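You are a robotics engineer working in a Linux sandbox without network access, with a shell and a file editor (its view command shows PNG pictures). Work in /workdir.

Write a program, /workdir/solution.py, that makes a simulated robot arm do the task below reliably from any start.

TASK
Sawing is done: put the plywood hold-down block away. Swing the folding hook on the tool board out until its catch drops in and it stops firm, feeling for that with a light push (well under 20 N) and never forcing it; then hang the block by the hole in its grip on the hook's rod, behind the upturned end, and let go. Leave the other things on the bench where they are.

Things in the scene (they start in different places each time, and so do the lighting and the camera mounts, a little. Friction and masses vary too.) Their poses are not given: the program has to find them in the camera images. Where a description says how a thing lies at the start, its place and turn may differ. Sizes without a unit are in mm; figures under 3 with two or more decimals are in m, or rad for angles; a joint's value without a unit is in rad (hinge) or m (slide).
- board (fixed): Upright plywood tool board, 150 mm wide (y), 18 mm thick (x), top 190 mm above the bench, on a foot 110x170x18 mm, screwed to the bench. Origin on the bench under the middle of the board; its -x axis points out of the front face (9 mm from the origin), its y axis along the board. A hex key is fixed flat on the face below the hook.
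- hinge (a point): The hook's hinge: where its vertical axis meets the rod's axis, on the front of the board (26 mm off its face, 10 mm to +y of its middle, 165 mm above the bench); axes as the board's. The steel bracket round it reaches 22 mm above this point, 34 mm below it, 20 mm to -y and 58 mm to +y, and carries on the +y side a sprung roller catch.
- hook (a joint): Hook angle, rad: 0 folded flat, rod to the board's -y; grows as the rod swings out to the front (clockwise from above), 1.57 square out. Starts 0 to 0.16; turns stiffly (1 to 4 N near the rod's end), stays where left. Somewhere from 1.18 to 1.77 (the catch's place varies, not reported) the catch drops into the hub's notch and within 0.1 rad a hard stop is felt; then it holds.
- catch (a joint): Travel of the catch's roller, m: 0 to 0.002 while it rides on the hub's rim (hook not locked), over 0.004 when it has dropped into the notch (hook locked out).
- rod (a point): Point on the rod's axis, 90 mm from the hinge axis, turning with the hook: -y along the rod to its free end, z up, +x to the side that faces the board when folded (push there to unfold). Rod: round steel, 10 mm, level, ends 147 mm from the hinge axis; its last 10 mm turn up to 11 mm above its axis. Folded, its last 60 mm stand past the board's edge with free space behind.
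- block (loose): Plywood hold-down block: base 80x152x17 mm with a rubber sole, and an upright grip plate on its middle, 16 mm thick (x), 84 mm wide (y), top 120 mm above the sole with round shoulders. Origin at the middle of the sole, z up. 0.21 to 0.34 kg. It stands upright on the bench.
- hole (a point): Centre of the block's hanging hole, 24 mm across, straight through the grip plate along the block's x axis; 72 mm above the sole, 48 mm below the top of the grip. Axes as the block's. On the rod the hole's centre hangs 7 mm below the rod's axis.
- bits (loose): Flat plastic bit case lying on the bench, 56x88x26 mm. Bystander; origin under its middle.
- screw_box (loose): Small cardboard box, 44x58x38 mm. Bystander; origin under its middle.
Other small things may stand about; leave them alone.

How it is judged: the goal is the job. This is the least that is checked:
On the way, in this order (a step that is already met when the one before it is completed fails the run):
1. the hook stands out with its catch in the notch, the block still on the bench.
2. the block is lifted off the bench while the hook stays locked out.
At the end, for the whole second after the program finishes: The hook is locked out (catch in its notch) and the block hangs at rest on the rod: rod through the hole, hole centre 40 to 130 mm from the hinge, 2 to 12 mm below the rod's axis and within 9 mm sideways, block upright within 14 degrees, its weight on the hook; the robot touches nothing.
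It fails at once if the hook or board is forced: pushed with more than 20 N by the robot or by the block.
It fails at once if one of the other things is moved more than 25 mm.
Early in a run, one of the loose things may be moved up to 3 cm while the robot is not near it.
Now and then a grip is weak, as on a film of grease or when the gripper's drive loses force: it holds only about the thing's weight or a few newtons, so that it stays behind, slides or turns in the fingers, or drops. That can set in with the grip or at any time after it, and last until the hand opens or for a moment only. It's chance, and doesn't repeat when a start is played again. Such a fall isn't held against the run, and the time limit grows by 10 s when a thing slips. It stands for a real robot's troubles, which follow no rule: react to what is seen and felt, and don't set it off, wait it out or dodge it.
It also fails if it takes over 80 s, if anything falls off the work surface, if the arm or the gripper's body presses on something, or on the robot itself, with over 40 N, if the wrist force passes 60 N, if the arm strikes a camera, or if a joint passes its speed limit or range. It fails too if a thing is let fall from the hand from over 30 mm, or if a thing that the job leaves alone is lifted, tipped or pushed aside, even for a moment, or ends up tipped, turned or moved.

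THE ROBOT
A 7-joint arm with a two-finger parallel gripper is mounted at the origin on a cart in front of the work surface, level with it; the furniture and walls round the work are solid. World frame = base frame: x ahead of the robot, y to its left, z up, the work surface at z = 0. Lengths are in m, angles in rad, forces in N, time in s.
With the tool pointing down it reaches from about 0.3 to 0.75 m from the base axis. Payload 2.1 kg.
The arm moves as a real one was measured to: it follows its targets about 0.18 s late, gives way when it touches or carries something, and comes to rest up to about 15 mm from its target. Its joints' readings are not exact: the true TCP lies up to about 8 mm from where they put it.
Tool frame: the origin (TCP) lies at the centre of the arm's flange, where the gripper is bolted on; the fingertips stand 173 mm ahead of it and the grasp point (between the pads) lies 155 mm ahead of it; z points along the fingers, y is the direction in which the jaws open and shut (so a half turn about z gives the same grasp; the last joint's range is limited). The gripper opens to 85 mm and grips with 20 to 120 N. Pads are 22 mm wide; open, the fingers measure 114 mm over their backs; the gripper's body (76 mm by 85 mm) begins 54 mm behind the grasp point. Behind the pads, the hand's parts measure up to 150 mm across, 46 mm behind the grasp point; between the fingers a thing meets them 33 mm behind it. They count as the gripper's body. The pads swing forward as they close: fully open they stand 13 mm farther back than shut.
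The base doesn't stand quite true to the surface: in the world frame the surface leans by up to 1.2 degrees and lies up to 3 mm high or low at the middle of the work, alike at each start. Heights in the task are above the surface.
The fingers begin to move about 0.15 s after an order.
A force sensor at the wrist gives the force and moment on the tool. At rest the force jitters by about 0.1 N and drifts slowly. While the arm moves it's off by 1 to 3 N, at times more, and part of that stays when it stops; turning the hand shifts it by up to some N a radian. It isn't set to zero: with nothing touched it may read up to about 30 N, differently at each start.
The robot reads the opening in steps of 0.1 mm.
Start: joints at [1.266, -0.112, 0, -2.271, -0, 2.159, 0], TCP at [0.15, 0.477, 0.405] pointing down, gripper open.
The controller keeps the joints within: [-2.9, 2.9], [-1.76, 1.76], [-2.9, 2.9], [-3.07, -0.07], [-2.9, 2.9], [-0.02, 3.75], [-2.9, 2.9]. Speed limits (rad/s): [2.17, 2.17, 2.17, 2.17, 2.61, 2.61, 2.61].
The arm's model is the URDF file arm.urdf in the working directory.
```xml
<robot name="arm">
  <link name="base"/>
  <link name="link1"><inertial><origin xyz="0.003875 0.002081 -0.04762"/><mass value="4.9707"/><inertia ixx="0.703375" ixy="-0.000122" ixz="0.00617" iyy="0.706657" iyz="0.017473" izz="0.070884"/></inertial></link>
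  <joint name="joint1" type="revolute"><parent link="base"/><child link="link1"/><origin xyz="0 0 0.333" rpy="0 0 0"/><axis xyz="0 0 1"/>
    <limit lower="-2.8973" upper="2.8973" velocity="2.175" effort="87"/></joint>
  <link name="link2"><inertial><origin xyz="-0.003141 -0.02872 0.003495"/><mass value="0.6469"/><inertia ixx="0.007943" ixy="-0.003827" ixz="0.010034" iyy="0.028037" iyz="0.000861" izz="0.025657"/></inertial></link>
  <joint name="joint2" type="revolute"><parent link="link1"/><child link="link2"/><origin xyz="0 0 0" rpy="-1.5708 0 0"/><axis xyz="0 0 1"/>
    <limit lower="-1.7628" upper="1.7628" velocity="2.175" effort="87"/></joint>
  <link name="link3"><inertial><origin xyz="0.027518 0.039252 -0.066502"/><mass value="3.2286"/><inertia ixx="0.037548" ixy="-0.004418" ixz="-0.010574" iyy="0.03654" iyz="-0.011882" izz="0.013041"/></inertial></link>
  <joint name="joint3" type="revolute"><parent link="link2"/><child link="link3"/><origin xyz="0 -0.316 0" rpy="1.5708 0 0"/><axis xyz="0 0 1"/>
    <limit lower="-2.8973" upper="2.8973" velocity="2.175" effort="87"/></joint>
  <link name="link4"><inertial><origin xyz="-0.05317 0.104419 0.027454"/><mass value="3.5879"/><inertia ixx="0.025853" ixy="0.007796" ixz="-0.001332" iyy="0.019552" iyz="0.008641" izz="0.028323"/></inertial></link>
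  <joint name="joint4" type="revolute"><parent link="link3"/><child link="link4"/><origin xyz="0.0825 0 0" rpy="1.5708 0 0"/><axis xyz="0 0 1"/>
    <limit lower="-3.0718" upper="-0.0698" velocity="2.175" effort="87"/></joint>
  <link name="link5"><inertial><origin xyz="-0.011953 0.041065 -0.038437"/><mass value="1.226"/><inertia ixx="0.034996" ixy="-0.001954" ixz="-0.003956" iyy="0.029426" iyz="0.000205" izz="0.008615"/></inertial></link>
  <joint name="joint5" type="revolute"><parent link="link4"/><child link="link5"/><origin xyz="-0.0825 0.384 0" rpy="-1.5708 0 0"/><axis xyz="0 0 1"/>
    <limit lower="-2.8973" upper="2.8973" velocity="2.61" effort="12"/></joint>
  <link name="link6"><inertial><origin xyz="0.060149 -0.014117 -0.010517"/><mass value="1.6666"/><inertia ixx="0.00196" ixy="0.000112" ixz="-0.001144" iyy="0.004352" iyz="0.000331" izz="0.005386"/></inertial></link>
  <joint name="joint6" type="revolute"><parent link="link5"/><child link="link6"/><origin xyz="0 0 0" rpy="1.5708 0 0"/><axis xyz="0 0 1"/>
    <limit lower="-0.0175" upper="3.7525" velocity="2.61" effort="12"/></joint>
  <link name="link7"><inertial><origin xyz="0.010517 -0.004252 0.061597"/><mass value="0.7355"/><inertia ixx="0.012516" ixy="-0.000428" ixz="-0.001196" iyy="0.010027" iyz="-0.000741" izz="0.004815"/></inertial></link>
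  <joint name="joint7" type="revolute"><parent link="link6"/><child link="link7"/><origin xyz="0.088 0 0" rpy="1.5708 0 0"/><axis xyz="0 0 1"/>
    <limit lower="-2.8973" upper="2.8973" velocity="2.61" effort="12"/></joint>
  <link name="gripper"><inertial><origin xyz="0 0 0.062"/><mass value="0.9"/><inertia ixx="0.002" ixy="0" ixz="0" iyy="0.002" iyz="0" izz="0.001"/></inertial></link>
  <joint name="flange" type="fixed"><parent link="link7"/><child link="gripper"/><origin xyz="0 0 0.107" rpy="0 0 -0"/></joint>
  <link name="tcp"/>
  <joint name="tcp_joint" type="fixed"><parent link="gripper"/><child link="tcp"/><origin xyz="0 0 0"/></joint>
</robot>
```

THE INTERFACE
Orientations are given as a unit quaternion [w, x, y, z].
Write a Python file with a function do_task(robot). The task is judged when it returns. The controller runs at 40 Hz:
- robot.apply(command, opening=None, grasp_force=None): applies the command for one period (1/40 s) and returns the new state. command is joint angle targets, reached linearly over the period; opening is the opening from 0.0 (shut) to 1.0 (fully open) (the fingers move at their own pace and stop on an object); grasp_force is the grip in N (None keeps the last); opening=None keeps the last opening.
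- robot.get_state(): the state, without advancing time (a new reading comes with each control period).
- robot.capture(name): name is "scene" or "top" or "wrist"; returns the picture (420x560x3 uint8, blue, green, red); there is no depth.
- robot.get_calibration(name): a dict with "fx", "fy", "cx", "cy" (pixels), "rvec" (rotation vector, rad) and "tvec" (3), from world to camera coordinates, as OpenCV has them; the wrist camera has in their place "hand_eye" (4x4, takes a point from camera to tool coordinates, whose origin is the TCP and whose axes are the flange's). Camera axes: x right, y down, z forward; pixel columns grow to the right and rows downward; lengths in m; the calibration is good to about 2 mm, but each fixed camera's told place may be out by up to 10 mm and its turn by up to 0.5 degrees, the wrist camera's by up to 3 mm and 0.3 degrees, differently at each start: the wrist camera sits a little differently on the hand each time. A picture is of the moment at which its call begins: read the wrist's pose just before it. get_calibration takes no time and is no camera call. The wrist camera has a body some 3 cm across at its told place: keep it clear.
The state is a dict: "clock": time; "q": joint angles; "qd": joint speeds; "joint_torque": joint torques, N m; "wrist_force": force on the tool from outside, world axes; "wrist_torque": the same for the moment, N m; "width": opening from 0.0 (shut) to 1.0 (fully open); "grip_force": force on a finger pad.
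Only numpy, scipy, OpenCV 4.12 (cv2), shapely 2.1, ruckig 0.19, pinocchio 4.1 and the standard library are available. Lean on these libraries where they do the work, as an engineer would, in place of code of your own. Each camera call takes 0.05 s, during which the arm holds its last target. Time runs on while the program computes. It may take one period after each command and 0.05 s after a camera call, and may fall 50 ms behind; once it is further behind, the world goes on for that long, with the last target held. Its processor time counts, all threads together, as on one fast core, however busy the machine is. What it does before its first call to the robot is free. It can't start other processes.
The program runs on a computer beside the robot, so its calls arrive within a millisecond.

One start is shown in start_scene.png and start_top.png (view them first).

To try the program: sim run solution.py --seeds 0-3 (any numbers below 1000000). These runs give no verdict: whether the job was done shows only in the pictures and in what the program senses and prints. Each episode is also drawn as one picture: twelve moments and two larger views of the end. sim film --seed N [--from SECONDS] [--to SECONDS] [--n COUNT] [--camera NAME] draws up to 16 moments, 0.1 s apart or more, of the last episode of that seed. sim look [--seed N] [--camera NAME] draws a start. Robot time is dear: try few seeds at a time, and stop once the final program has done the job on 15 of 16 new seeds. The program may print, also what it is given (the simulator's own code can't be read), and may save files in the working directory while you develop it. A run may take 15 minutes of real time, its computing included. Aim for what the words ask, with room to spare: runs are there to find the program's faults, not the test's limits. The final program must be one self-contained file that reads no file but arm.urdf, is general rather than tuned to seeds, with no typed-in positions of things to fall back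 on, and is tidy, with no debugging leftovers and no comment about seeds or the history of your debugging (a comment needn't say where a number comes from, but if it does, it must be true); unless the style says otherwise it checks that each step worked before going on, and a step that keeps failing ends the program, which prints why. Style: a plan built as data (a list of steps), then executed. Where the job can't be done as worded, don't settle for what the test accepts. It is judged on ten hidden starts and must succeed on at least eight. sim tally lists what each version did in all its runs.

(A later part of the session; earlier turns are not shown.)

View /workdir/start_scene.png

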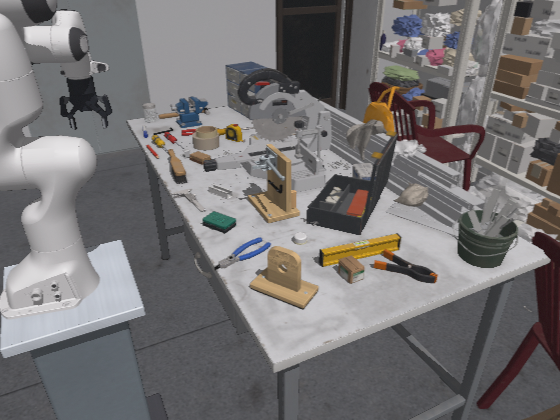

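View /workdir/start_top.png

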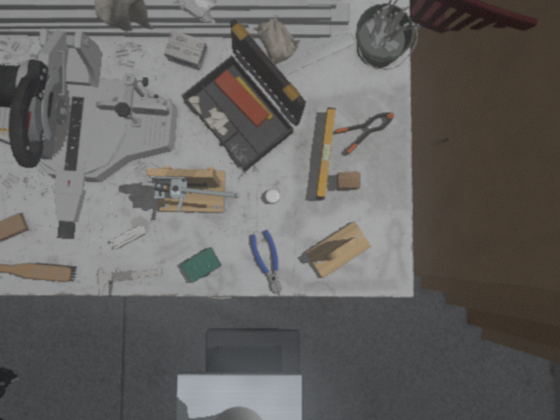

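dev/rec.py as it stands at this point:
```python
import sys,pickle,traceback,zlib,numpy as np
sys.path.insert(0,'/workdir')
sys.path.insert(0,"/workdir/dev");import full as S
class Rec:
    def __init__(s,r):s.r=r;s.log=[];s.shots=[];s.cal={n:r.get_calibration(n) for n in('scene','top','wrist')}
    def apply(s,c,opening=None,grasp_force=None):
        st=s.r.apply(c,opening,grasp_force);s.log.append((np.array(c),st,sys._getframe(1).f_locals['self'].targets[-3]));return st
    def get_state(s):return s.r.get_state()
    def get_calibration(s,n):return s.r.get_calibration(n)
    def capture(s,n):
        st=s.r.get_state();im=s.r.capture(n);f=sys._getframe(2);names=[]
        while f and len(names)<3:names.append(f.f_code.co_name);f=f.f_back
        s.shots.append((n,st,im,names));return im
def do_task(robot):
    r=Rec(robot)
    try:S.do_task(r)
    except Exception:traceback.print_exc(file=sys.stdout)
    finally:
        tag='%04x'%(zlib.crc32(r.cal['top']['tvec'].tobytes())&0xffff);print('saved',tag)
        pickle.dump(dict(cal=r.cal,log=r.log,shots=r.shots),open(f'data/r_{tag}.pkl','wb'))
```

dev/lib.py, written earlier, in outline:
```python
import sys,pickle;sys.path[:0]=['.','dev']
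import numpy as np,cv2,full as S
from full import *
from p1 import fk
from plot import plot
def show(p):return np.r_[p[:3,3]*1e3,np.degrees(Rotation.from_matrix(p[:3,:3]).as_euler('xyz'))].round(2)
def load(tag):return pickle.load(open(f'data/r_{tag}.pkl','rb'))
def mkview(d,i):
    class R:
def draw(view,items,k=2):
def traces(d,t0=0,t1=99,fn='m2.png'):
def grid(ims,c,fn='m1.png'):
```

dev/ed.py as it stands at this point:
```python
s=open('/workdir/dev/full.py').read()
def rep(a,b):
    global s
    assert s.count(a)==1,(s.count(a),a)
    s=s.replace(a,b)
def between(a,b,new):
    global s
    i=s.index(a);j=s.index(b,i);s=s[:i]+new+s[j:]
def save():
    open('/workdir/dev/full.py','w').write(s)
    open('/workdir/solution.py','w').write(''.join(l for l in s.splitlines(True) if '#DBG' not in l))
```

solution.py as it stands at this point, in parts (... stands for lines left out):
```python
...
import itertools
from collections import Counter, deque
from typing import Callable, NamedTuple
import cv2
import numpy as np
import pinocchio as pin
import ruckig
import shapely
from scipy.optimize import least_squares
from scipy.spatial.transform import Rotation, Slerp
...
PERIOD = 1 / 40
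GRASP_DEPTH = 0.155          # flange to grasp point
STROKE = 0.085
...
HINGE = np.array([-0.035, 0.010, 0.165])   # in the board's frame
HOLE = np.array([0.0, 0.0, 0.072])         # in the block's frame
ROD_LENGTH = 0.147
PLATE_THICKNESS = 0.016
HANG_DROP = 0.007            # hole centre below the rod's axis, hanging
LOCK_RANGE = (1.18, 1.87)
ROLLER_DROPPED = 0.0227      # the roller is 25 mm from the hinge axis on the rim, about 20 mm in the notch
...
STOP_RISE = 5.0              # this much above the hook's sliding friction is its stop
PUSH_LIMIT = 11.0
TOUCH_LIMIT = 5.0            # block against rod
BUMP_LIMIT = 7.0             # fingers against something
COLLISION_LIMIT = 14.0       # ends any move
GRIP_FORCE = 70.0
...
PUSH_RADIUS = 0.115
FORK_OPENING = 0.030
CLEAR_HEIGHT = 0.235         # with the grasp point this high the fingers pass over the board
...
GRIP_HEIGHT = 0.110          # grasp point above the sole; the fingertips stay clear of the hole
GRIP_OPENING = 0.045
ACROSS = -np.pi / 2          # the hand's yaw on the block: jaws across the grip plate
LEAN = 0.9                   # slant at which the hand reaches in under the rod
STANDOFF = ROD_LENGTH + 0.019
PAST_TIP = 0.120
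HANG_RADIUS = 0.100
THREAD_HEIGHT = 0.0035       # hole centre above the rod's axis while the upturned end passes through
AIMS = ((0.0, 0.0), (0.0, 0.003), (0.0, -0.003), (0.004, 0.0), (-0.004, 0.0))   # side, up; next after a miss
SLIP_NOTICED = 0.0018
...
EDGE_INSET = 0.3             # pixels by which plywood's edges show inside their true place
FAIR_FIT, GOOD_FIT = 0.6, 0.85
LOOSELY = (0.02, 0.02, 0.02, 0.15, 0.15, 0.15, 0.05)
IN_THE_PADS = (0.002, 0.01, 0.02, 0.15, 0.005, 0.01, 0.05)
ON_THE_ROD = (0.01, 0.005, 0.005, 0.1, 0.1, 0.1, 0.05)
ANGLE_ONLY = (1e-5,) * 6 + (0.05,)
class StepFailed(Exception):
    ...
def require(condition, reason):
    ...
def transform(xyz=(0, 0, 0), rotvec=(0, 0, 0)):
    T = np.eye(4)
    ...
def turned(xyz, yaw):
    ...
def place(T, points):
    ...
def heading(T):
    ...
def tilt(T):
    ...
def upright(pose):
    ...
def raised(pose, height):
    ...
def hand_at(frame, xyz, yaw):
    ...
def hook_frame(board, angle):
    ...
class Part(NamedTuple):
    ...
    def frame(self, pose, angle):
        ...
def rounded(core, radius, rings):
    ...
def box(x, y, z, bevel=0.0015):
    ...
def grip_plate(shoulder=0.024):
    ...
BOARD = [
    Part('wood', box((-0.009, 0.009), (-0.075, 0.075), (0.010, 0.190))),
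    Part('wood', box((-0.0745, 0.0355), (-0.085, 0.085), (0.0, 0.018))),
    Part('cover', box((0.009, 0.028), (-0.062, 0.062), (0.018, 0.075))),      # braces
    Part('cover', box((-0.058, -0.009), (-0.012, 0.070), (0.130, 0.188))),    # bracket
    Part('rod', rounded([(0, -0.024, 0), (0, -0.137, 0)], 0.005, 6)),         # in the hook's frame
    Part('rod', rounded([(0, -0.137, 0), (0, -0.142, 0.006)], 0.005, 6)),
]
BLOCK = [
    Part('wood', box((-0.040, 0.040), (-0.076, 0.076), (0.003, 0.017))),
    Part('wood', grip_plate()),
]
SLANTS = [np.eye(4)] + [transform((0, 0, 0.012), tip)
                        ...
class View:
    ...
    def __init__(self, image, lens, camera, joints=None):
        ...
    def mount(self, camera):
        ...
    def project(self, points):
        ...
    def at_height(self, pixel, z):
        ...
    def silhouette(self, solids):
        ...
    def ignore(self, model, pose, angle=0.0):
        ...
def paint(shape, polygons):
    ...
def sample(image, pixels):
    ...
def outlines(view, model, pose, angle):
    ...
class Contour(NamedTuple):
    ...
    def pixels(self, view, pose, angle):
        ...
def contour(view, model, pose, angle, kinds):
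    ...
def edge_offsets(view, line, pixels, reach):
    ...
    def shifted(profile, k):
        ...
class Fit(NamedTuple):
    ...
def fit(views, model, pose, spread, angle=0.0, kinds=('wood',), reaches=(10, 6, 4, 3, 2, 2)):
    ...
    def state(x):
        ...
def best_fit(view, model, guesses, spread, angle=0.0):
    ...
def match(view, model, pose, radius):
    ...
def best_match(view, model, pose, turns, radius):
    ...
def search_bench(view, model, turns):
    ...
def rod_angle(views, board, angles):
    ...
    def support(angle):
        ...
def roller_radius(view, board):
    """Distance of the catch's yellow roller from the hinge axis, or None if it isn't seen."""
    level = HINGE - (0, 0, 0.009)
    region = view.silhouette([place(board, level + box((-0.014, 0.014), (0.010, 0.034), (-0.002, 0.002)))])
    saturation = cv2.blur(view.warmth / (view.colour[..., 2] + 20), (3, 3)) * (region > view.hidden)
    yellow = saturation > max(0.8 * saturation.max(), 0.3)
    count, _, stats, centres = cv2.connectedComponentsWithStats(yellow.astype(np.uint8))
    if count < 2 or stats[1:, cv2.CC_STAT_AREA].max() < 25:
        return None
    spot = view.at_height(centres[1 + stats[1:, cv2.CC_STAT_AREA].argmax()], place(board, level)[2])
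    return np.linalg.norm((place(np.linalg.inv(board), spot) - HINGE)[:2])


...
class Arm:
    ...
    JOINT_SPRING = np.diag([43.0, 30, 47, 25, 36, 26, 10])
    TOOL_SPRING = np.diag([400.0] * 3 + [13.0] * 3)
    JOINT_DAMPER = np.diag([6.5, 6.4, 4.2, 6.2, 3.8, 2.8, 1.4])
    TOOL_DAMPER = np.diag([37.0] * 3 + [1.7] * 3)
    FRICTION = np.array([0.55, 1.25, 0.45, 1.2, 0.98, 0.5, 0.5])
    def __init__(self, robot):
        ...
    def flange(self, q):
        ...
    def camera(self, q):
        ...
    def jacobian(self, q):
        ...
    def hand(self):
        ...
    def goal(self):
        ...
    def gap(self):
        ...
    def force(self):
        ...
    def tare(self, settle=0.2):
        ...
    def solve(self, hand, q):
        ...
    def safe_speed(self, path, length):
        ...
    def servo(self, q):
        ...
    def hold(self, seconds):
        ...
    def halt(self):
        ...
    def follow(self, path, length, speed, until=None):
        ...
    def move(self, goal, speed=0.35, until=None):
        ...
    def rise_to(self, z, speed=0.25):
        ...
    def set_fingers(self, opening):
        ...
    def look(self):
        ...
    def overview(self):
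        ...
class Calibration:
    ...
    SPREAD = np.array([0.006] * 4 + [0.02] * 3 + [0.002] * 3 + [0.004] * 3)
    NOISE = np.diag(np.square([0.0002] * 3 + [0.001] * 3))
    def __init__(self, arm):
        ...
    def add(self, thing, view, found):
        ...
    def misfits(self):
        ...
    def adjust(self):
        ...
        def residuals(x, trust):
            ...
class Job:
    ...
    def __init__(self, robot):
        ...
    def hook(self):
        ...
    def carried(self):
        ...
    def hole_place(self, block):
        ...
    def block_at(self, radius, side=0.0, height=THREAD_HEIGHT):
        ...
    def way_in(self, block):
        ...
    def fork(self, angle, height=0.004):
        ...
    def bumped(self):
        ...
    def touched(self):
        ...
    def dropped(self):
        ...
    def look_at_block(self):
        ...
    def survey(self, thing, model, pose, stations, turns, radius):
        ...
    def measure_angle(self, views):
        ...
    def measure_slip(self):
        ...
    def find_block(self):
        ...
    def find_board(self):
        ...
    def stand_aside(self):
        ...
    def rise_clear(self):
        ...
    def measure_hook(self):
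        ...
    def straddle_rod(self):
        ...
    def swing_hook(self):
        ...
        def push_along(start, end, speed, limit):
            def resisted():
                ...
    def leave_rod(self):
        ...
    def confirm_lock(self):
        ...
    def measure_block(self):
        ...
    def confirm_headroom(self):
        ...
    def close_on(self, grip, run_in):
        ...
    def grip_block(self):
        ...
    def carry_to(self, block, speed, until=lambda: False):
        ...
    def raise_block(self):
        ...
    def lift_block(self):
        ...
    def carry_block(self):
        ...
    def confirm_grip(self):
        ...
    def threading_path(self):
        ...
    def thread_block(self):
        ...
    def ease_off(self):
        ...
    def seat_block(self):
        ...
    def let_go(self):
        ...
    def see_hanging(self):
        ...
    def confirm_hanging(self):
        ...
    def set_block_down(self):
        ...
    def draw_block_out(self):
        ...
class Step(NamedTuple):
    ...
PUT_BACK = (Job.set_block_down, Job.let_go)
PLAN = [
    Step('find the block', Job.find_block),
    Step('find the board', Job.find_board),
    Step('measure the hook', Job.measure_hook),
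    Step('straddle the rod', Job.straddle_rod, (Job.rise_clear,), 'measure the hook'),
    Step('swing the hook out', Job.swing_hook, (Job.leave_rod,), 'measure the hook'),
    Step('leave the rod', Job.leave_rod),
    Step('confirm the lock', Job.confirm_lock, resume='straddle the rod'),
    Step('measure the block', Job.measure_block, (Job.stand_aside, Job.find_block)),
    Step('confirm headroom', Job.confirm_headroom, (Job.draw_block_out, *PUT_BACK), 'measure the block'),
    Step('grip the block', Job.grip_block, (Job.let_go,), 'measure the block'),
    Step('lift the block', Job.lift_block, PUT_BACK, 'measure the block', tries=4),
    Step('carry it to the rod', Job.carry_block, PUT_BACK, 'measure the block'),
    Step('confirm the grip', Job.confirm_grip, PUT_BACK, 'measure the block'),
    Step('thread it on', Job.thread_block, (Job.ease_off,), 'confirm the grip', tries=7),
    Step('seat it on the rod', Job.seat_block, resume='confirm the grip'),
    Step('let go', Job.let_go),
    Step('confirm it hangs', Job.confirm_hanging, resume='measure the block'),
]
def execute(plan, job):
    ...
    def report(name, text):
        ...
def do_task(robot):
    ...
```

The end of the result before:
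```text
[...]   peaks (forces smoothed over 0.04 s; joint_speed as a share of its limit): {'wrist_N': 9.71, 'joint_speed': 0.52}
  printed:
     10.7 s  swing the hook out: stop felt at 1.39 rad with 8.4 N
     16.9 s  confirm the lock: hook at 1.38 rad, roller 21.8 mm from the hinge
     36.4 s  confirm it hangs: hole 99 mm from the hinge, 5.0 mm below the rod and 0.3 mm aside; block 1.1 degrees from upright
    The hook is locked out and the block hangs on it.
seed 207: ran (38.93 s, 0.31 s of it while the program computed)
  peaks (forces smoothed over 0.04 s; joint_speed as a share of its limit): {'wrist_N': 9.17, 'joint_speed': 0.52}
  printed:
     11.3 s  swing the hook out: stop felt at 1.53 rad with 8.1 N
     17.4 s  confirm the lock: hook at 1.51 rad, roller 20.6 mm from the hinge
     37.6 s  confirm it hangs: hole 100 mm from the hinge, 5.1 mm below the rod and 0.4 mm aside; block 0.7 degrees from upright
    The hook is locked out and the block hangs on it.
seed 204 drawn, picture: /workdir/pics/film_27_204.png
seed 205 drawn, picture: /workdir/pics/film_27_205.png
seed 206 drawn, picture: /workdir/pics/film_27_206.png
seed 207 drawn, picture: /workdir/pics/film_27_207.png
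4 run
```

```bash
cd /workdir; sim film --seed 206 --from 13.6 --to 15.6 --n 4 --camera wrist
```

View /workdir/pics/film_23_203.png

```text
picture: /workdir/pics/part_2_206.png
```

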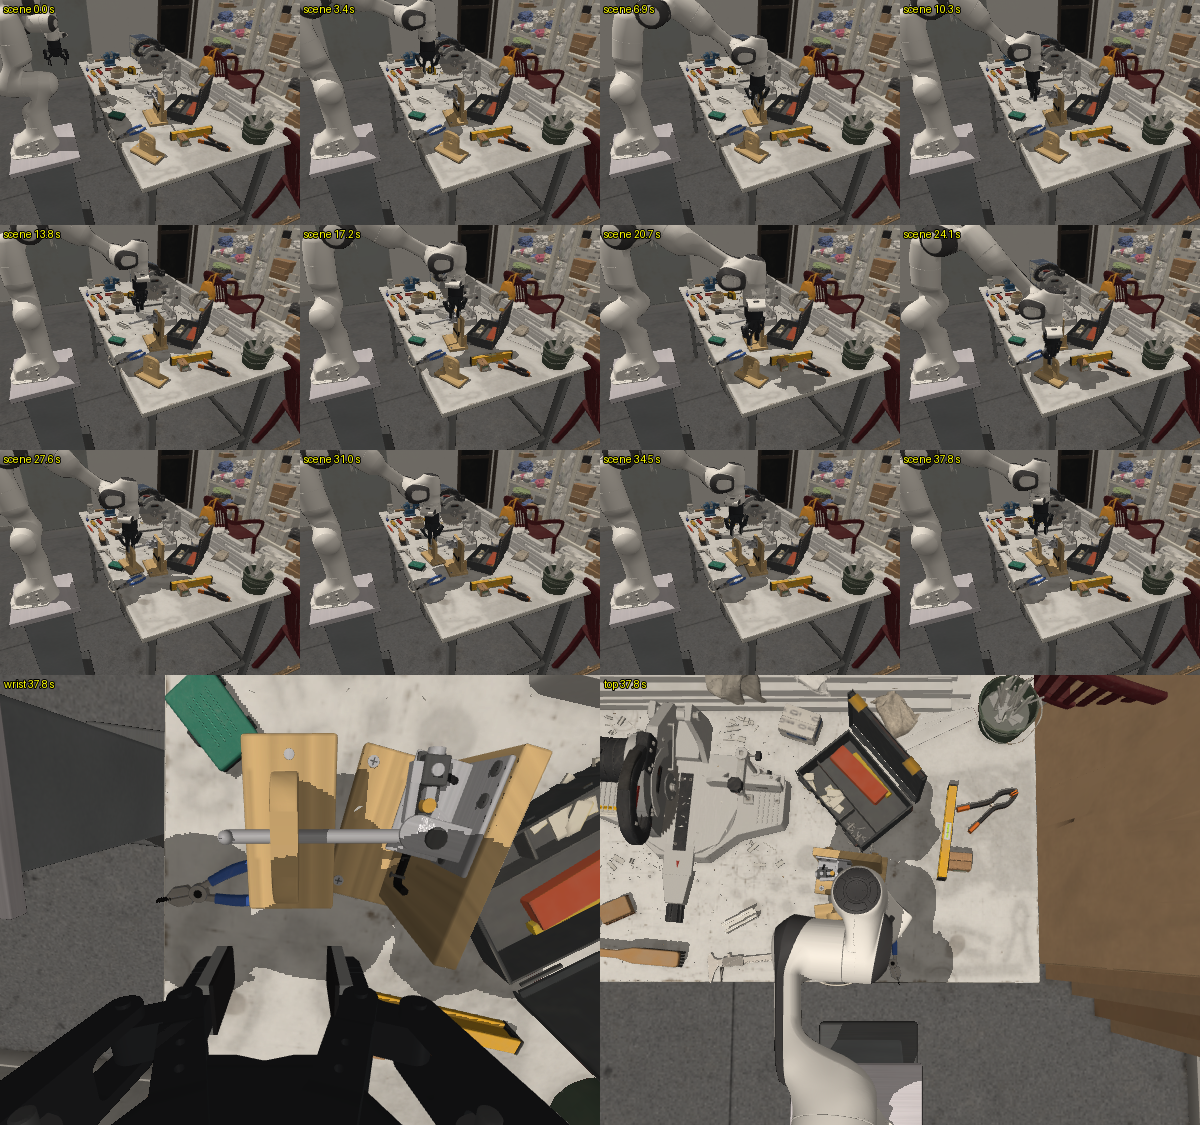

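```bash
cd /workdir; cat > dev/half.py <<'E'
import sys;sys.path[:0]=['/workdir/dev']
import rec
rec.S.PLAN[:]=rec.S.PLAN[:7]
do_task=rec.do_task
E
sim run dev/half.py --seeds 206
```

View /workdir/pics/part_2_206.png

```text
seed 206: ran (18.26 s, 0.33 s of it while the program computed)
  peaks (forces smoothed over 0.04 s; joint_speed as a share of its limit): {'wrist_N': 9.86, 'joint_speed': 0.52}
  printed:
      top block 0.94 [ 474.06 -249.21    0.      0.      0.      1.04]
      top board 0.87 [616.77 119.61   0.     0.     0.    -5.73]
      view [629.03 126.03   4.17   0.01  -0.21  -3.76] 1.0
      view [627.65 123.01   0.97  -0.11   0.    -3.73] 0.97
      cal [ 0.    0.01  0.04 -0.09  0.4  -0.82  1.01] [-0.07  0.01  0.01] [0.3 0.6]
      hook [618.51 122.94  -0.9   -0.03   0.81  -4.95] [0.08 0.07 0.93] [25.01  0.  ]
      swing [3.27 8.32 1.39]
     10.8 s  swing the hook out: stop felt at 1.39 rad with 8.3 N
      view [619.38 124.28  -3.47   0.13   1.15  -4.78] 1.0
      view [618.06 124.1   -1.01   0.09   0.86  -4.84] 1.0
      view [617.14 124.12  -3.01   0.14   1.18  -4.81] 0.99
      cal [ 0.    0.15  0.03 -0.17  0.69 -0.31  1.37] [-0.11  0.2   0.03] [1.  1.2 2.  0.4 0.9]
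      hook [621.04 125.21  -1.65   0.35   0.63  -5.37] [1.39 1.38 0.96] [22.96 20.66 23.87]
     16.9 s  confirm the lock: hook at 1.38 rad, roller 21.8 mm from the hinge
    The hook is locked out and the block hangs on it.
    saved dc39
seed 206 drawn, picture: /workdir/pics/film_28_206.png
1 run
```

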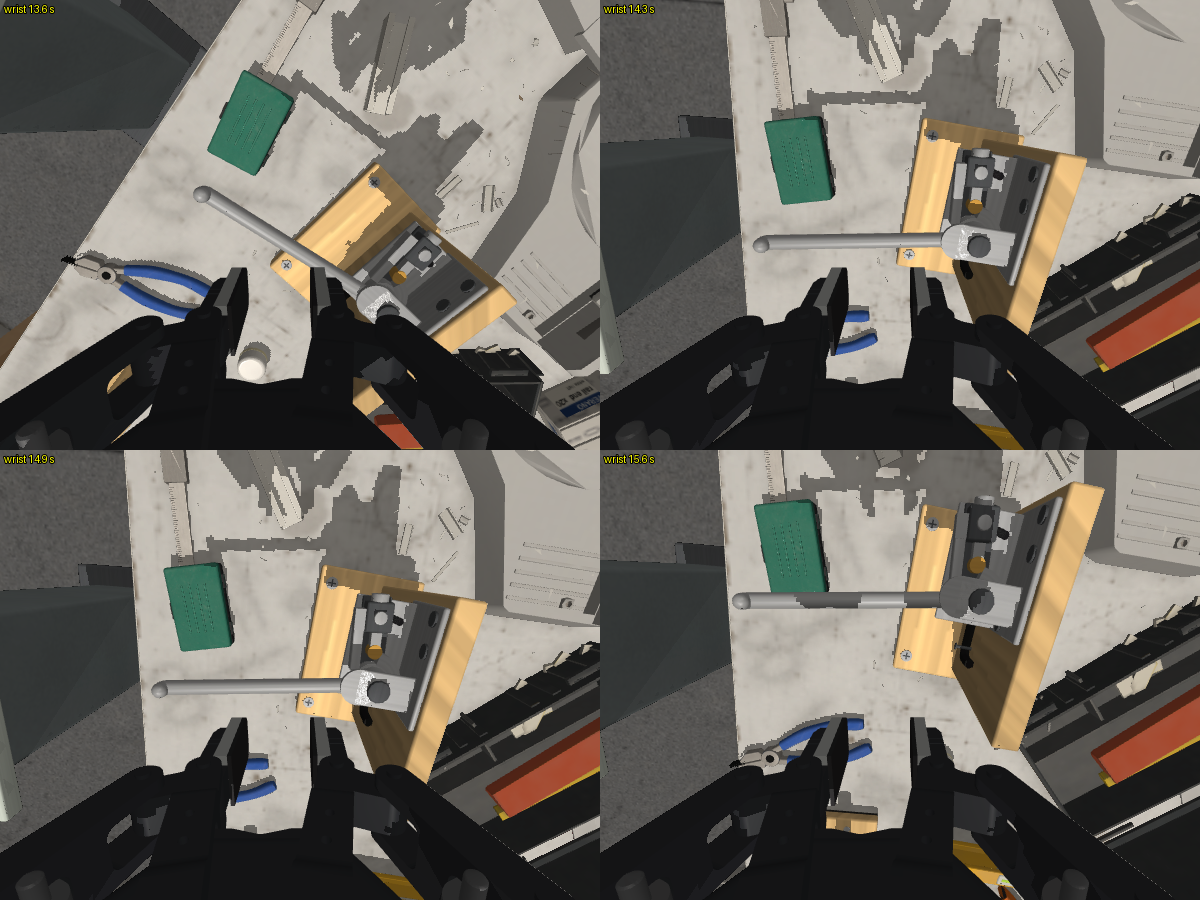

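```bash
cd /workdir; cat > dev/t13.py <<'E'
from lib import *
import glob,io,contextlib
def replay(tag):
    d=load(tag);W=[s for s in d['shots'] if s[0]=='wrist'];it=iter(W);cur=[d['shots'][0]]
    class R:
        get_state=lambda s:cur[0][1]
        get_calibration=lambda s,n:d['cal'][n]
        capture=lambda s,n:cur[0][2]
    j=Job(R());a=j.arm;out=[]
    a.hold=lambda t:cur.__setitem__(0,next(it));a.move=lambda *a,**k:False
    j.measure_angle=lambda views:out.append((j.board,views))
    j.find_block();j.find_board();j.measure_hook();j.angle=1.4
    try:j.confirm_lock()
    except StepFailed:pass
    return [(out[0][0],out[0][1][0])]+[(out[1][0],v) for v in out[1][1][:2]]
import os
if not os.path.exists('data/rollers.pkl'):
    R={}
    for f in glob.glob('data/r_*.pkl'):
        with contextlib.redirect_stdout(io.StringIO()):R[f[7:11]]=replay(f[7:11])
    pickle.dump(R,open('data/rollers.pkl','wb'))
R=pickle.load(open('data/rollers.pkl','rb'));ims=[]
for tag,L in R.items():
    print(tag,np.array([roller_radius(v,b) or 0 for b,v in L])*1e3,end=' ')
    for b,v in L[1:]:
        u=tuple(map(float,v.project(place(b,HINGE+(0,.021,-.009)))));sat=cv2.blur(v.warmth,(3,3))/np.maximum(cv2.blur(v.colour[...,2],(3,3)),50)
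        ims+=[cv2.resize(cv2.getRectSubPix(x,(60,60),u),(180,180),interpolation=0) for x in (v.colour.clip(0,255).astype(np.uint8),cv2.cvtColor((sat*300).clip(0,255).astype(np.uint8),cv2.COLOR_GRAY2BGR))]
        print(np.round([cv2.getRectSubPix(sat,(14,14),u).max(),np.percentile(sat[v.wood>0],75)],2),end='')
    print()
grid(ims,8)
E
python3 dev/t13.py
```

View /workdir/m1.png

```text
dee8 [24.88 20.44 20.4 ] [0.72 0.42][0.71 0.42]
6269 [24.58 20.51 20.39] [0.78 0.44][0.78 0.45]
fe53 [25.   20.37 20.48] [0.73 0.42][0.66 0.4 ]
0cb1 [24.87 20.48 20.58] [0.71 0.46][0.65 0.45]
f937 [24.89 20.41 20.39] [0.71 0.42][0.73 0.44]
dc39 [25.01 22.96 20.65] [0.68 0.4 ][0.67 0.42]
8530 [24.84 20.32 20.59] [0.67 0.37][0.65 0.36]
9358 [25.04 20.52 20.57] [0.67 0.39][0.65 0.38]
ca1a [24.54 20.53 20.38] [0.74 0.41][0.69 0.41]
2a4b [24.79 20.6  20.45] [0.72 0.4 ][0.73 0.4 ]
66aa [24.79 20.31 20.3 ] [0.75 0.42][0.75 0.42]
273d [24.88 24.82 24.89] [0.74 0.43][0.71 0.43]
```

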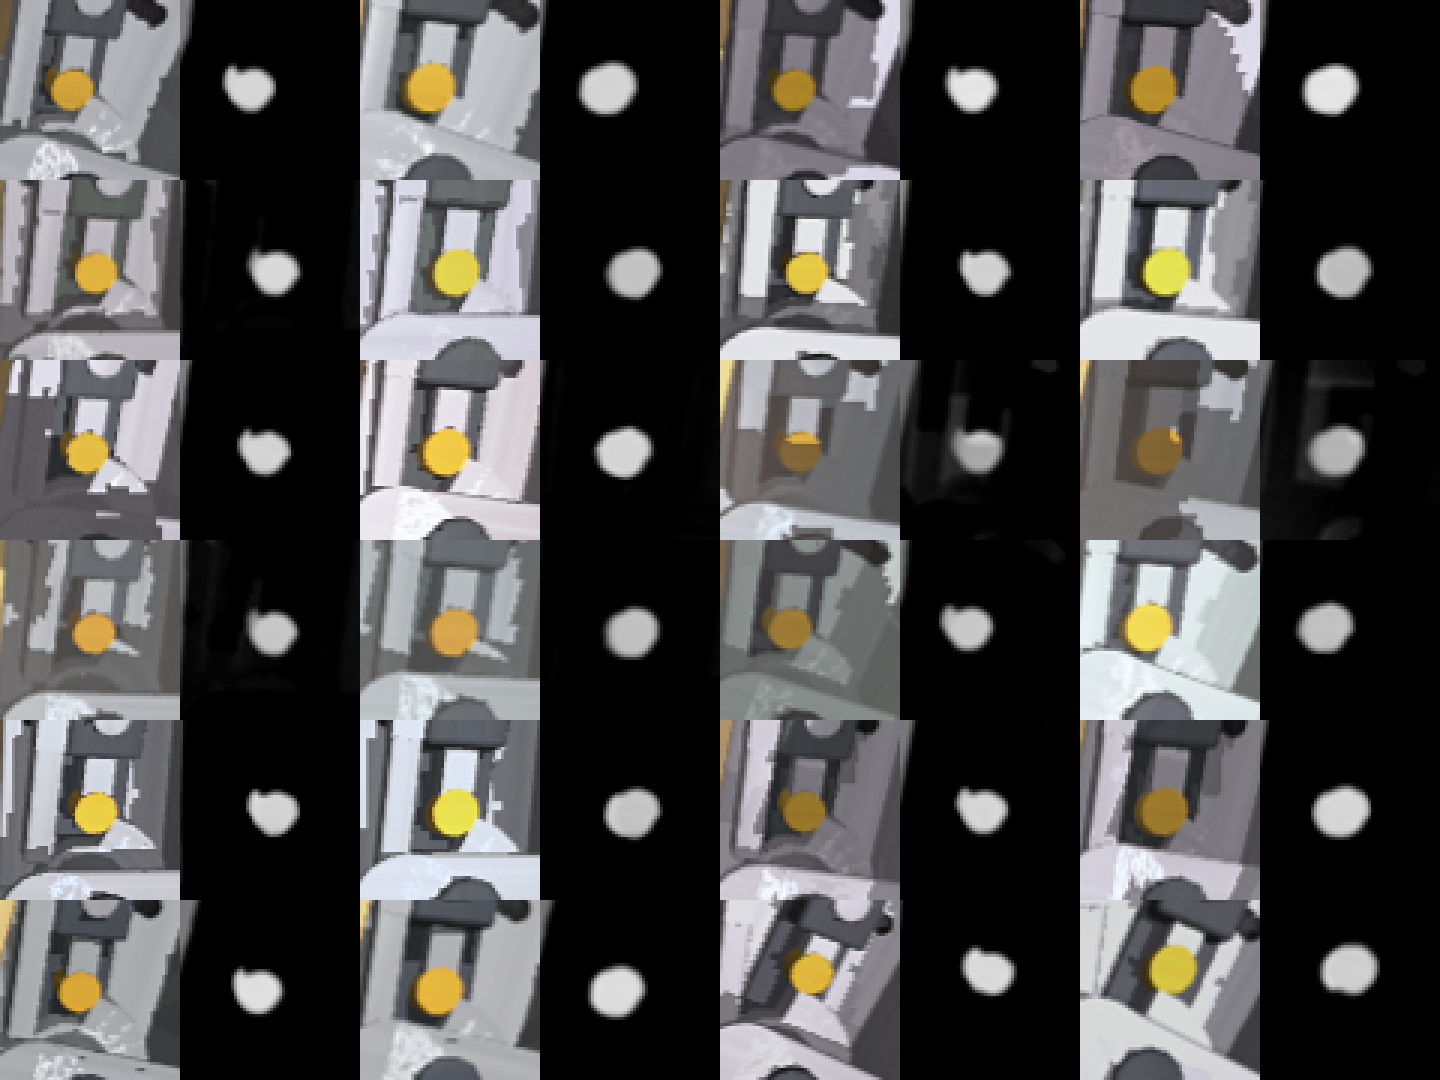

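```bash
cd /workdir; cat > dev/e7.py <<'E'
from ed import *
rep("cv2.blur(view.warmth / (view.colour[..., 2] + 20), (3, 3))","cv2.blur(view.warmth / np.maximum(view.colour[..., 2], 50), (3, 3))")
rep("max(0.8 * saturation.max(), 0.3)","max(0.55 * saturation.max(), 0.25)")
save()
E
python3 dev/e7.py; python3 dev/t13.py | cut -c1-26; sim run solution.py --seeds 300-303 | grep -v drawn; sim run solution.py --seeds 304-307 | grep -v drawn
```

```text
dee8 [24.58 20.54 20.43] [
6269 [24.48 20.68 20.49] [
fe53 [24.54 20.54 20.48] [
0cb1 [24.57 20.71 20.59] [
f937 [24.86 20.51 20.45] [
dc39 [24.66 20.65 20.46] [
8530 [24.56 20.45 20.49] [
9358 [24.77 20.56 20.45] [
ca1a [24.62 20.7  20.43] [
2a4b [24.69 20.65 20.54] [
66aa [24.71 20.5  20.39] [
273d [24.78 24.96 24.76] [
seed 300: ran (37.82 s, 0.34 s of it while the program computed)
  peaks (forces smoothed over 0.04 s; joint_speed as a share of its limit): {'wrist_N': 10.86, 'joint_speed': 0.52}
  printed:
     10.4 s  swing the hook out: stop felt at 1.33 rad with 8.3 N
     16.6 s  confirm the lock: hook at 1.34 rad, roller 20.7 mm from the hinge
     36.5 s  confirm it hangs: hole 98 mm from the hinge, 5.6 mm below the rod and 0.7 mm aside; block 1.2 degrees from upright
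    The hook is locked out and the block hangs on it.
seed 301: ran (57.51 s, 0.31 s of it while the program computed)
  peaks (forces smoothed over 0.04 s; joint_speed as a share of its limit): {'wrist_N': 10.38, 'joint_speed': 0.52}
  printed:
     10.5 s  swing the hook out: stop felt at 1.38 rad with 8.1 N
     16.7 s  confirm the lock: hook at 1.38 rad, roller 20.5 mm from the hinge
     29.3 s  confirm the grip: failed, the block keeps sliding in the fingers
     56.2 s  confirm it hangs: hole 98 mm from the hinge, 5.2 mm below the rod and 0.5 mm aside; block 1.2 degrees from upright
    The hook is locked out and the block hangs on it.
seed 302: ran (38.33 s, 0.4 s of it while the program computed)
  peaks (forces smoothed over 0.04 s; joint_speed as a share of its limit): {'wrist_N': 10.0, 'joint_speed': 0.52}
  printed:
     10.7 s  swing the hook out: stop felt at 1.39 rad with 8.6 N
     16.9 s  confirm the lock: hook at 1.42 rad, roller 20.5 mm from the hinge
     37.0 s  confirm it hangs: hole 99 mm from the hinge, 6.0 mm below the rod and 0.7 mm aside; block 1.1 degrees from upright
    The hook is locked out and the block hangs on it.
seed 303: ran (49.67 s, 0.34 s of it while the program computed)
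  peaks (forces smoothed over 0.04 s; joint_speed as a share of its limit): {'wrist_N': 8.31, 'joint_speed': 0.52}
  printed:
     12.2 s  swing the hook out: stop felt at 1.71 rad with 8.0 N
     18.3 s  confirm the lock: hook at 1.70 rad, roller 20.6 mm from the hinge
     26.5 s  lift the block: failed, the block slid in the fingers
     48.3 s  confirm it hangs: hole 99 mm from the hinge, 5.5 mm below the rod and 0.7 mm aside; block 0.5 degrees from upright
    The hook is locked out and the block hangs on it.
4 run
seed 304: ran (38.15 s, 0.47 s of it while the program computed)
  peaks (forces smoothed over 0.04 s; joint_speed as a share of its limit): {'wrist_N': 9.86, 'joint_speed': 0.52}
  printed:
     11.0 s  swing the hook out: stop felt at 1.37 rad with 7.7 N
     17.1 s  confirm the lock: hook at 1.36 rad, roller 20.6 mm from the hinge
     36.8 s  confirm it hangs: hole 99 mm from the hinge, 4.9 mm below the rod and 0.3 mm aside; block 1.0 degrees from upright
    The hook is locked out and the block hangs on it.
seed 305: ran (37.69 s, 0.39 s of it while the program computed)
  peaks (forces smoothed over 0.04 s; joint_speed as a share of its limit): {'wrist_N': 9.16, 'joint_speed': 0.52}
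  printed:
     11.3 s  swing the hook out: stop felt at 1.44 rad with 7.6 N
     17.4 s  confirm the lock: hook at 1.44 rad, roller 20.6 mm from the hinge
     36.3 s  confirm it hangs: hole 99 mm from the hinge, 5.4 mm below the rod and 0.1 mm aside; block 0.9 degrees from upright
    The hook is locked out and the block hangs on it.
seed 306: ran (39.75 s, 0.42 s of it while the program computed)
  peaks (forces smoothed over 0.04 s; joint_speed as a share of its limit): {'wrist_N': 10.45, 'joint_speed': 0.52}
  printed:
     12.6 s  swing the hook out: stop felt at 1.69 rad with 8.7 N
     18.8 s  confirm the lock: hook at 1.70 rad, roller 20.5 mm from the hinge
     38.4 s  confirm it hangs: hole 99 mm from the hinge, 5.5 mm below the rod and 0.7 mm aside; block 0.9 degrees from upright
    The hook is locked out and the block hangs on it.
seed 307: ran (38.58 s, 0.38 s of it while the program computed)
  peaks (forces smoothed over 0.04 s; joint_speed as a share of its limit): {'wrist_N': 9.88, 'joint_speed': 0.52}
  printed:
     12.1 s  swing the hook out: stop felt at 1.57 rad with 8.5 N
     18.3 s  confirm the lock: hook at 1.56 rad, roller 20.5 mm from the hinge
     37.2 s  confirm it hangs: hole 100 mm from the hinge, 5.7 mm below the rod and 0.3 mm aside; block 0.8 degrees from upright
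    The hook is locked out and the block hangs on it.
4 run
```

```bash
cd /workdir; sim run solution.py --seeds 308-311 | grep -v drawn; sim run solution.py --seeds 312-315 | grep -v drawn; sim tally
python3 -c "
import cv2,glob,numpy as np
ims=[]
for s in range(300,316):
    im=cv2.imread(glob.glob(f'pics/film_*_{s}.png')[0])[675:,:600];im=cv2.resize(im,(480,360));cv2.putText(im,str(s),(5,40),0,.8,(0,0,255),2);ims.append(im)
cv2.imwrite('m1.png',np.vstack([np.hstack(ims[i:i+4]) for i in range(0,16,4)]))"
```

View /workdir/m1.png

```text
seed 308: ran (40.93 s, 0.63 s of it while the program computed)
  peaks (forces smoothed over 0.04 s; joint_speed as a share of its limit): {'wrist_N': 9.36, 'joint_speed': 0.52}
  printed:
     12.9 s  swing the hook out: stop felt at 1.74 rad with 8.1 N
     19.0 s  confirm the lock: hook at 1.72 rad, roller 20.5 mm from the hinge
     39.6 s  confirm it hangs: hole 101 mm from the hinge, 5.7 mm below the rod and 0.1 mm aside; block 0.8 degrees from upright
    The hook is locked out and the block hangs on it.
seed 309: ran (38.57 s, 0.69 s of it while the program computed)
  peaks (forces smoothed over 0.04 s; joint_speed as a share of its limit): {'wrist_N': 11.09, 'joint_speed': 0.52}
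  printed:
     11.7 s  swing the hook out: stop felt at 1.45 rad with 7.9 N
     17.9 s  confirm the lock: hook at 1.44 rad, roller 20.5 mm from the hinge
     29.5 s  confirm the grip: the block has slipped by 4 mm; allowing for it
     37.2 s  confirm it hangs: hole 98 mm from the hinge, 5.7 mm below the rod and 0.1 mm aside; block 1.3 degrees from upright
    The hook is locked out and the block hangs on it.
seed 310: ran (39.31 s, 0.71 s of it while the program computed)
  peaks (forces smoothed over 0.04 s; joint_speed as a share of its limit): {'wrist_N': 10.32, 'joint_speed': 0.52}
  printed:
     12.3 s  swing the hook out: stop felt at 1.63 rad with 9.3 N
     18.4 s  confirm the lock: hook at 1.63 rad, roller 20.5 mm from the hinge
     38.0 s  confirm it hangs: hole 98 mm from the hinge, 5.4 mm below the rod and 0.2 mm aside; block 0.7 degrees from upright
    The hook is locked out and the block hangs on it.
seed 311: ran (39.98 s, 0.57 s of it while the program computed)
  peaks (forces smoothed over 0.04 s; joint_speed as a share of its limit): {'wrist_N': 8.7, 'joint_speed': 0.52}
  printed:
     12.2 s  swing the hook out: stop felt at 1.61 rad with 7.6 N
     18.4 s  confirm the lock: hook at 1.61 rad, roller 20.6 mm from the hinge
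     38.6 s  confirm it hangs: hole 99 mm from the hinge, 5.7 mm below the rod and 0.7 mm aside; block 0.3 degrees from upright
    The hook is locked out and the block hangs on it.
4 run
seed 312: ran (39.08 s, 0.42 s of it while the program computed)
  peaks (forces smoothed over 0.04 s; joint_speed as a share of its limit): {'wrist_N': 9.8, 'joint_speed': 0.52}
  printed:
     12.1 s  swing the hook out: stop felt at 1.63 rad with 8.1 N
     18.1 s  confirm the lock: hook at 1.63 rad, roller 20.4 mm from the hinge
     37.7 s  confirm it hangs: hole 99 mm from the hinge, 5.3 mm below the rod and 0.6 mm aside; block 1.0 degrees from upright
    The hook is locked out and the block hangs on it.
seed 313: ran (39.3 s, 0.23 s of it while the program computed)
  peaks (forces smoothed over 0.04 s; joint_speed as a share of its limit): {'wrist_N': 9.17, 'joint_speed': 0.52}
  printed:
     11.7 s  swing the hook out: stop felt at 1.61 rad with 7.7 N
     17.8 s  confirm the lock: hook at 1.59 rad, roller 20.5 mm from the hinge
     38.0 s  confirm it hangs: hole 99 mm from the hinge, 5.1 mm below the rod and 0.2 mm aside; block 0.6 degrees from upright
    The hook is locked out and the block hangs on it.
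seed 314: ran (40.14 s, 0.44 s of it while the program computed)
  peaks (forces smoothed over 0.04 s; joint_speed as a share of its limit): {'wrist_N': 10.84, 'joint_speed': 0.52}
  printed:
     12.6 s  swing the hook out: stop felt at 1.71 rad with 7.9 N
     18.8 s  confirm the lock: hook at 1.71 rad, roller 20.5 mm from the hinge
     38.8 s  confirm it hangs: hole 99 mm from the hinge, 5.6 mm below the rod and 0.6 mm aside; block 0.9 degrees from upright
    The hook is locked out and the block hangs on it.
seed 315: ran (36.69 s, 0.39 s of it while the program computed)
  peaks (forces smoothed over 0.04 s; joint_speed as a share of its limit): {'wrist_N': 9.2, 'joint_speed': 0.52}
  printed:
     10.3 s  swing the hook out: stop felt at 1.28 rad with 8.2 N
     16.4 s  confirm the lock: hook at 1.29 rad, roller 20.6 mm from the hinge
     35.3 s  confirm it hangs: hole 99 mm from the hinge, 5.8 mm below the rod and 0.6 mm aside; block 0.4 degrees from upright
    The hook is locked out and the block hangs on it.
4 run
version 1, dev/p0.py: 1 runs, on seeds 0; peak wrist force 0 N, highest fall 0 mm, largest shift of a thing to be left alone 0 mm
version 2, dev/p1.py: 1 runs, on seeds 0; peak wrist force 3 N, highest fall 0 mm, largest shift of a thing to be left alone 0 mm
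version 3, dev/rec.py: 3 runs, on seeds 0-1; peak wrist force 10 N, highest fall 0 mm, largest shift of a thing to be left alone 0 mm
version 4, dev/probe.py: 2 runs, on seeds 2-3; peak wrist force 10 N, highest fall 0 mm, largest shift of a thing to be left alone 0 mm
version 5, dev/rec.py: 3 runs, on seeds 13,24-25; peak wrist force 10 N, highest fall 0 mm, largest shift of a thing to be left alone 0 mm
version 6, dev/fa.py: 1 runs, on seeds 4; peak wrist force 11 N, highest fall 67 mm, largest shift of a thing to be left alone 0 mm
version 7, dev/fb.py: 3 runs, on seeds 5,17,24; peak wrist force 10 N, highest fall 615 mm, largest shift of a thing to be left alone 4 mm
version 8, dev/fc.py: 1 runs, on seeds 6; peak wrist force 9 N, highest fall 0 mm, largest shift of a thing to be left alone 0 mm
version 9, solution.py: 4 runs, on seeds 100-103; peak wrist force 10 N, highest fall 0 mm, largest shift of a thing to be left alone 0 mm
version 10, solution.py: 8 runs, on seeds 200-207; peak wrist force 11 N, highest fall 0 mm, largest shift of a thing to be left alone 0 mm
version 11, dev/half.py: 1 runs, on seeds 206; peak wrist force 10 N, highest fall 0 mm, largest shift of a thing to be left alone 0 mm
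version 12, solution.py as it stands: 16 runs, on seeds 300-315; peak wrist force 11 N, highest fall 0 mm, largest shift of a thing to be left alone 0 mm
```

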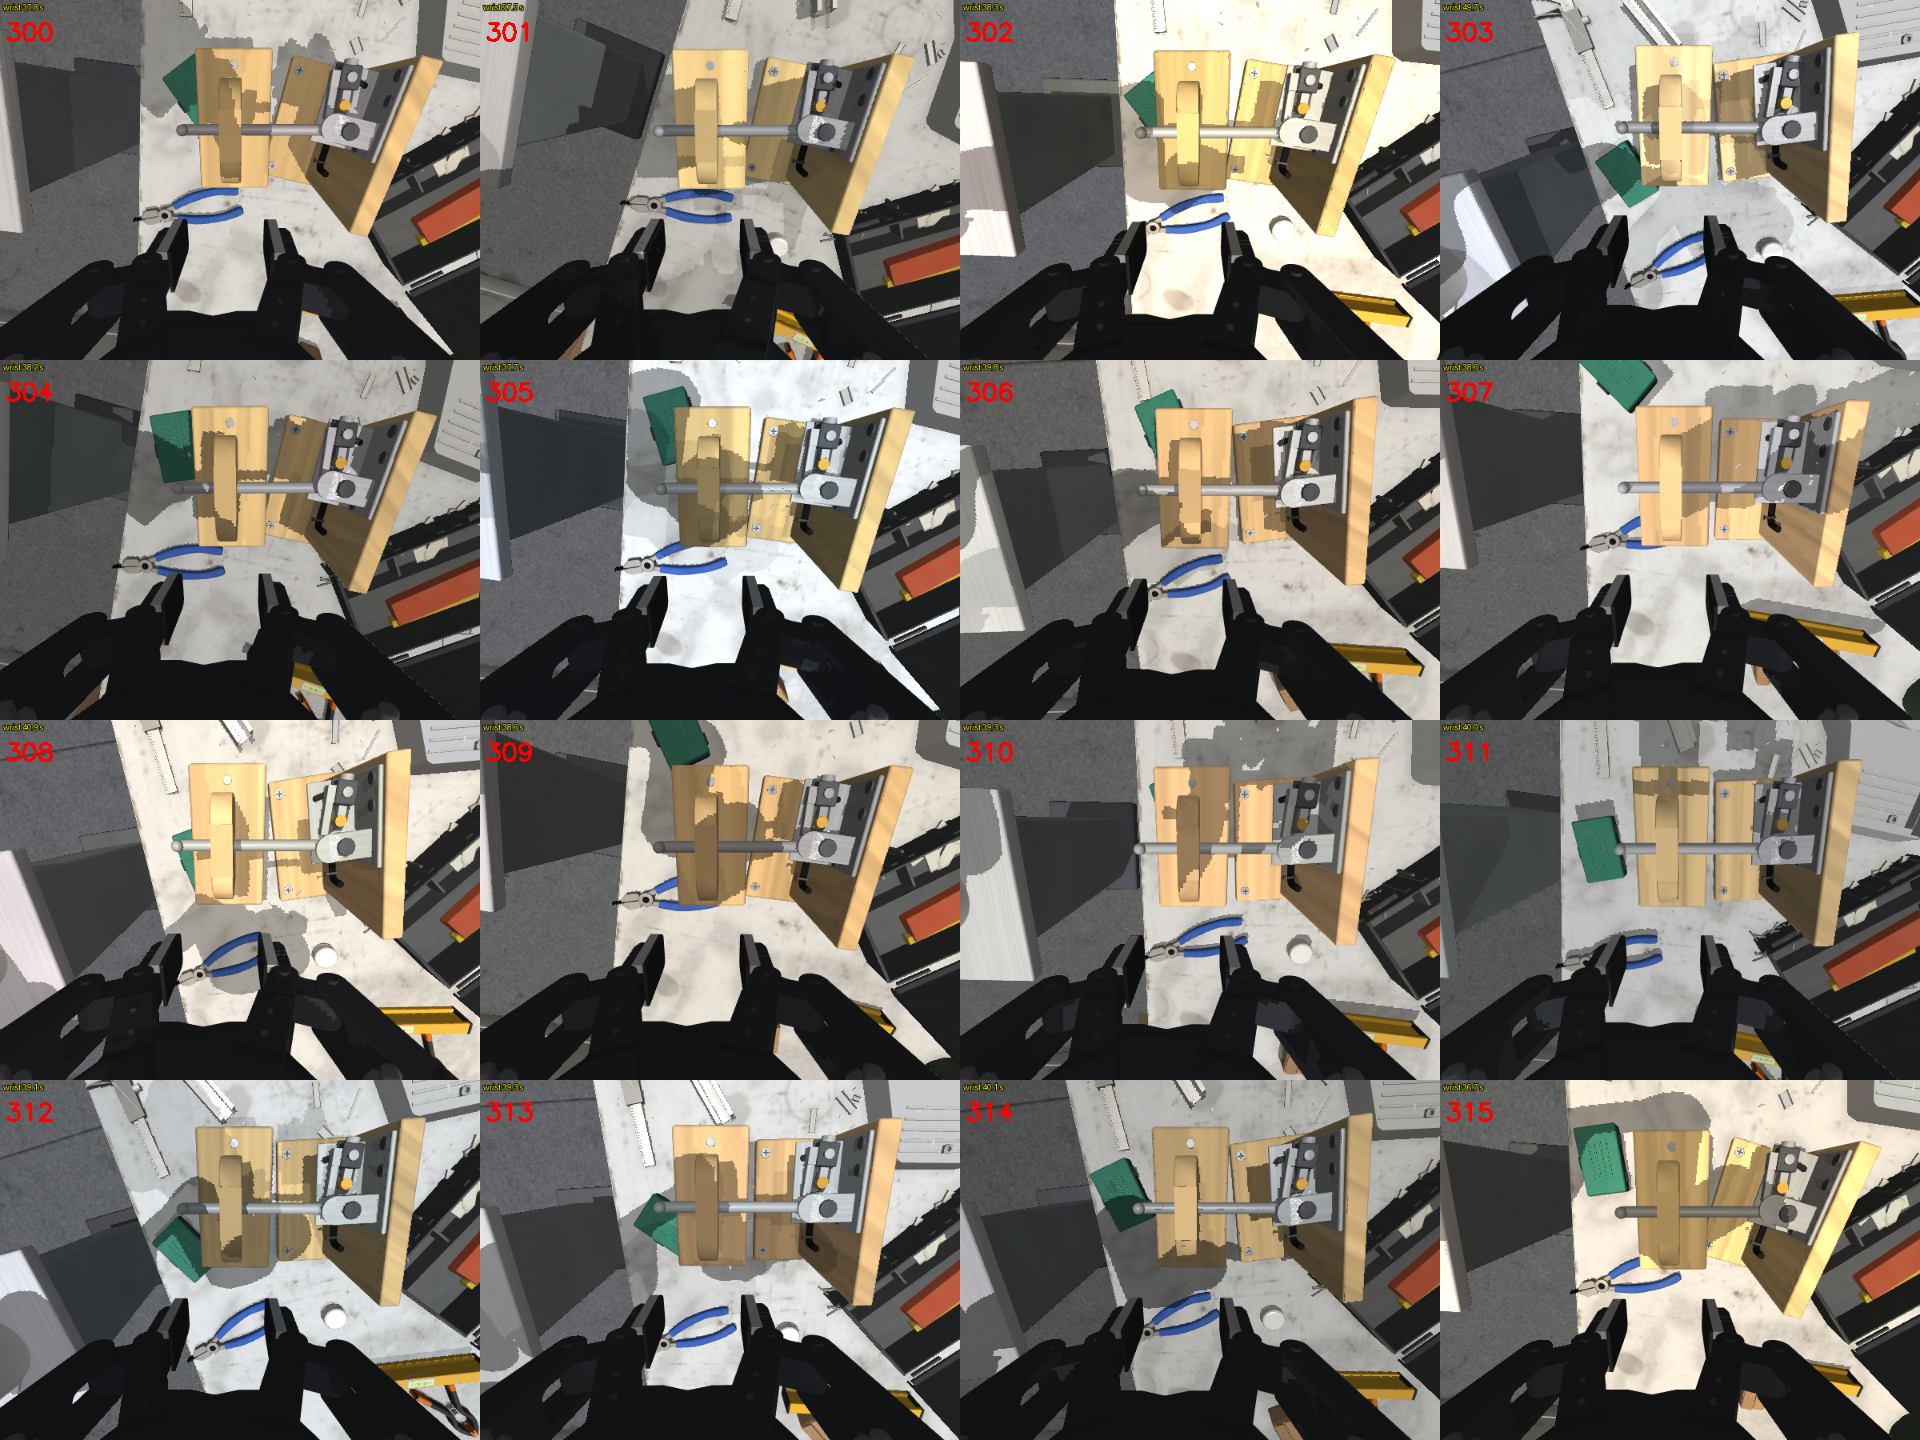

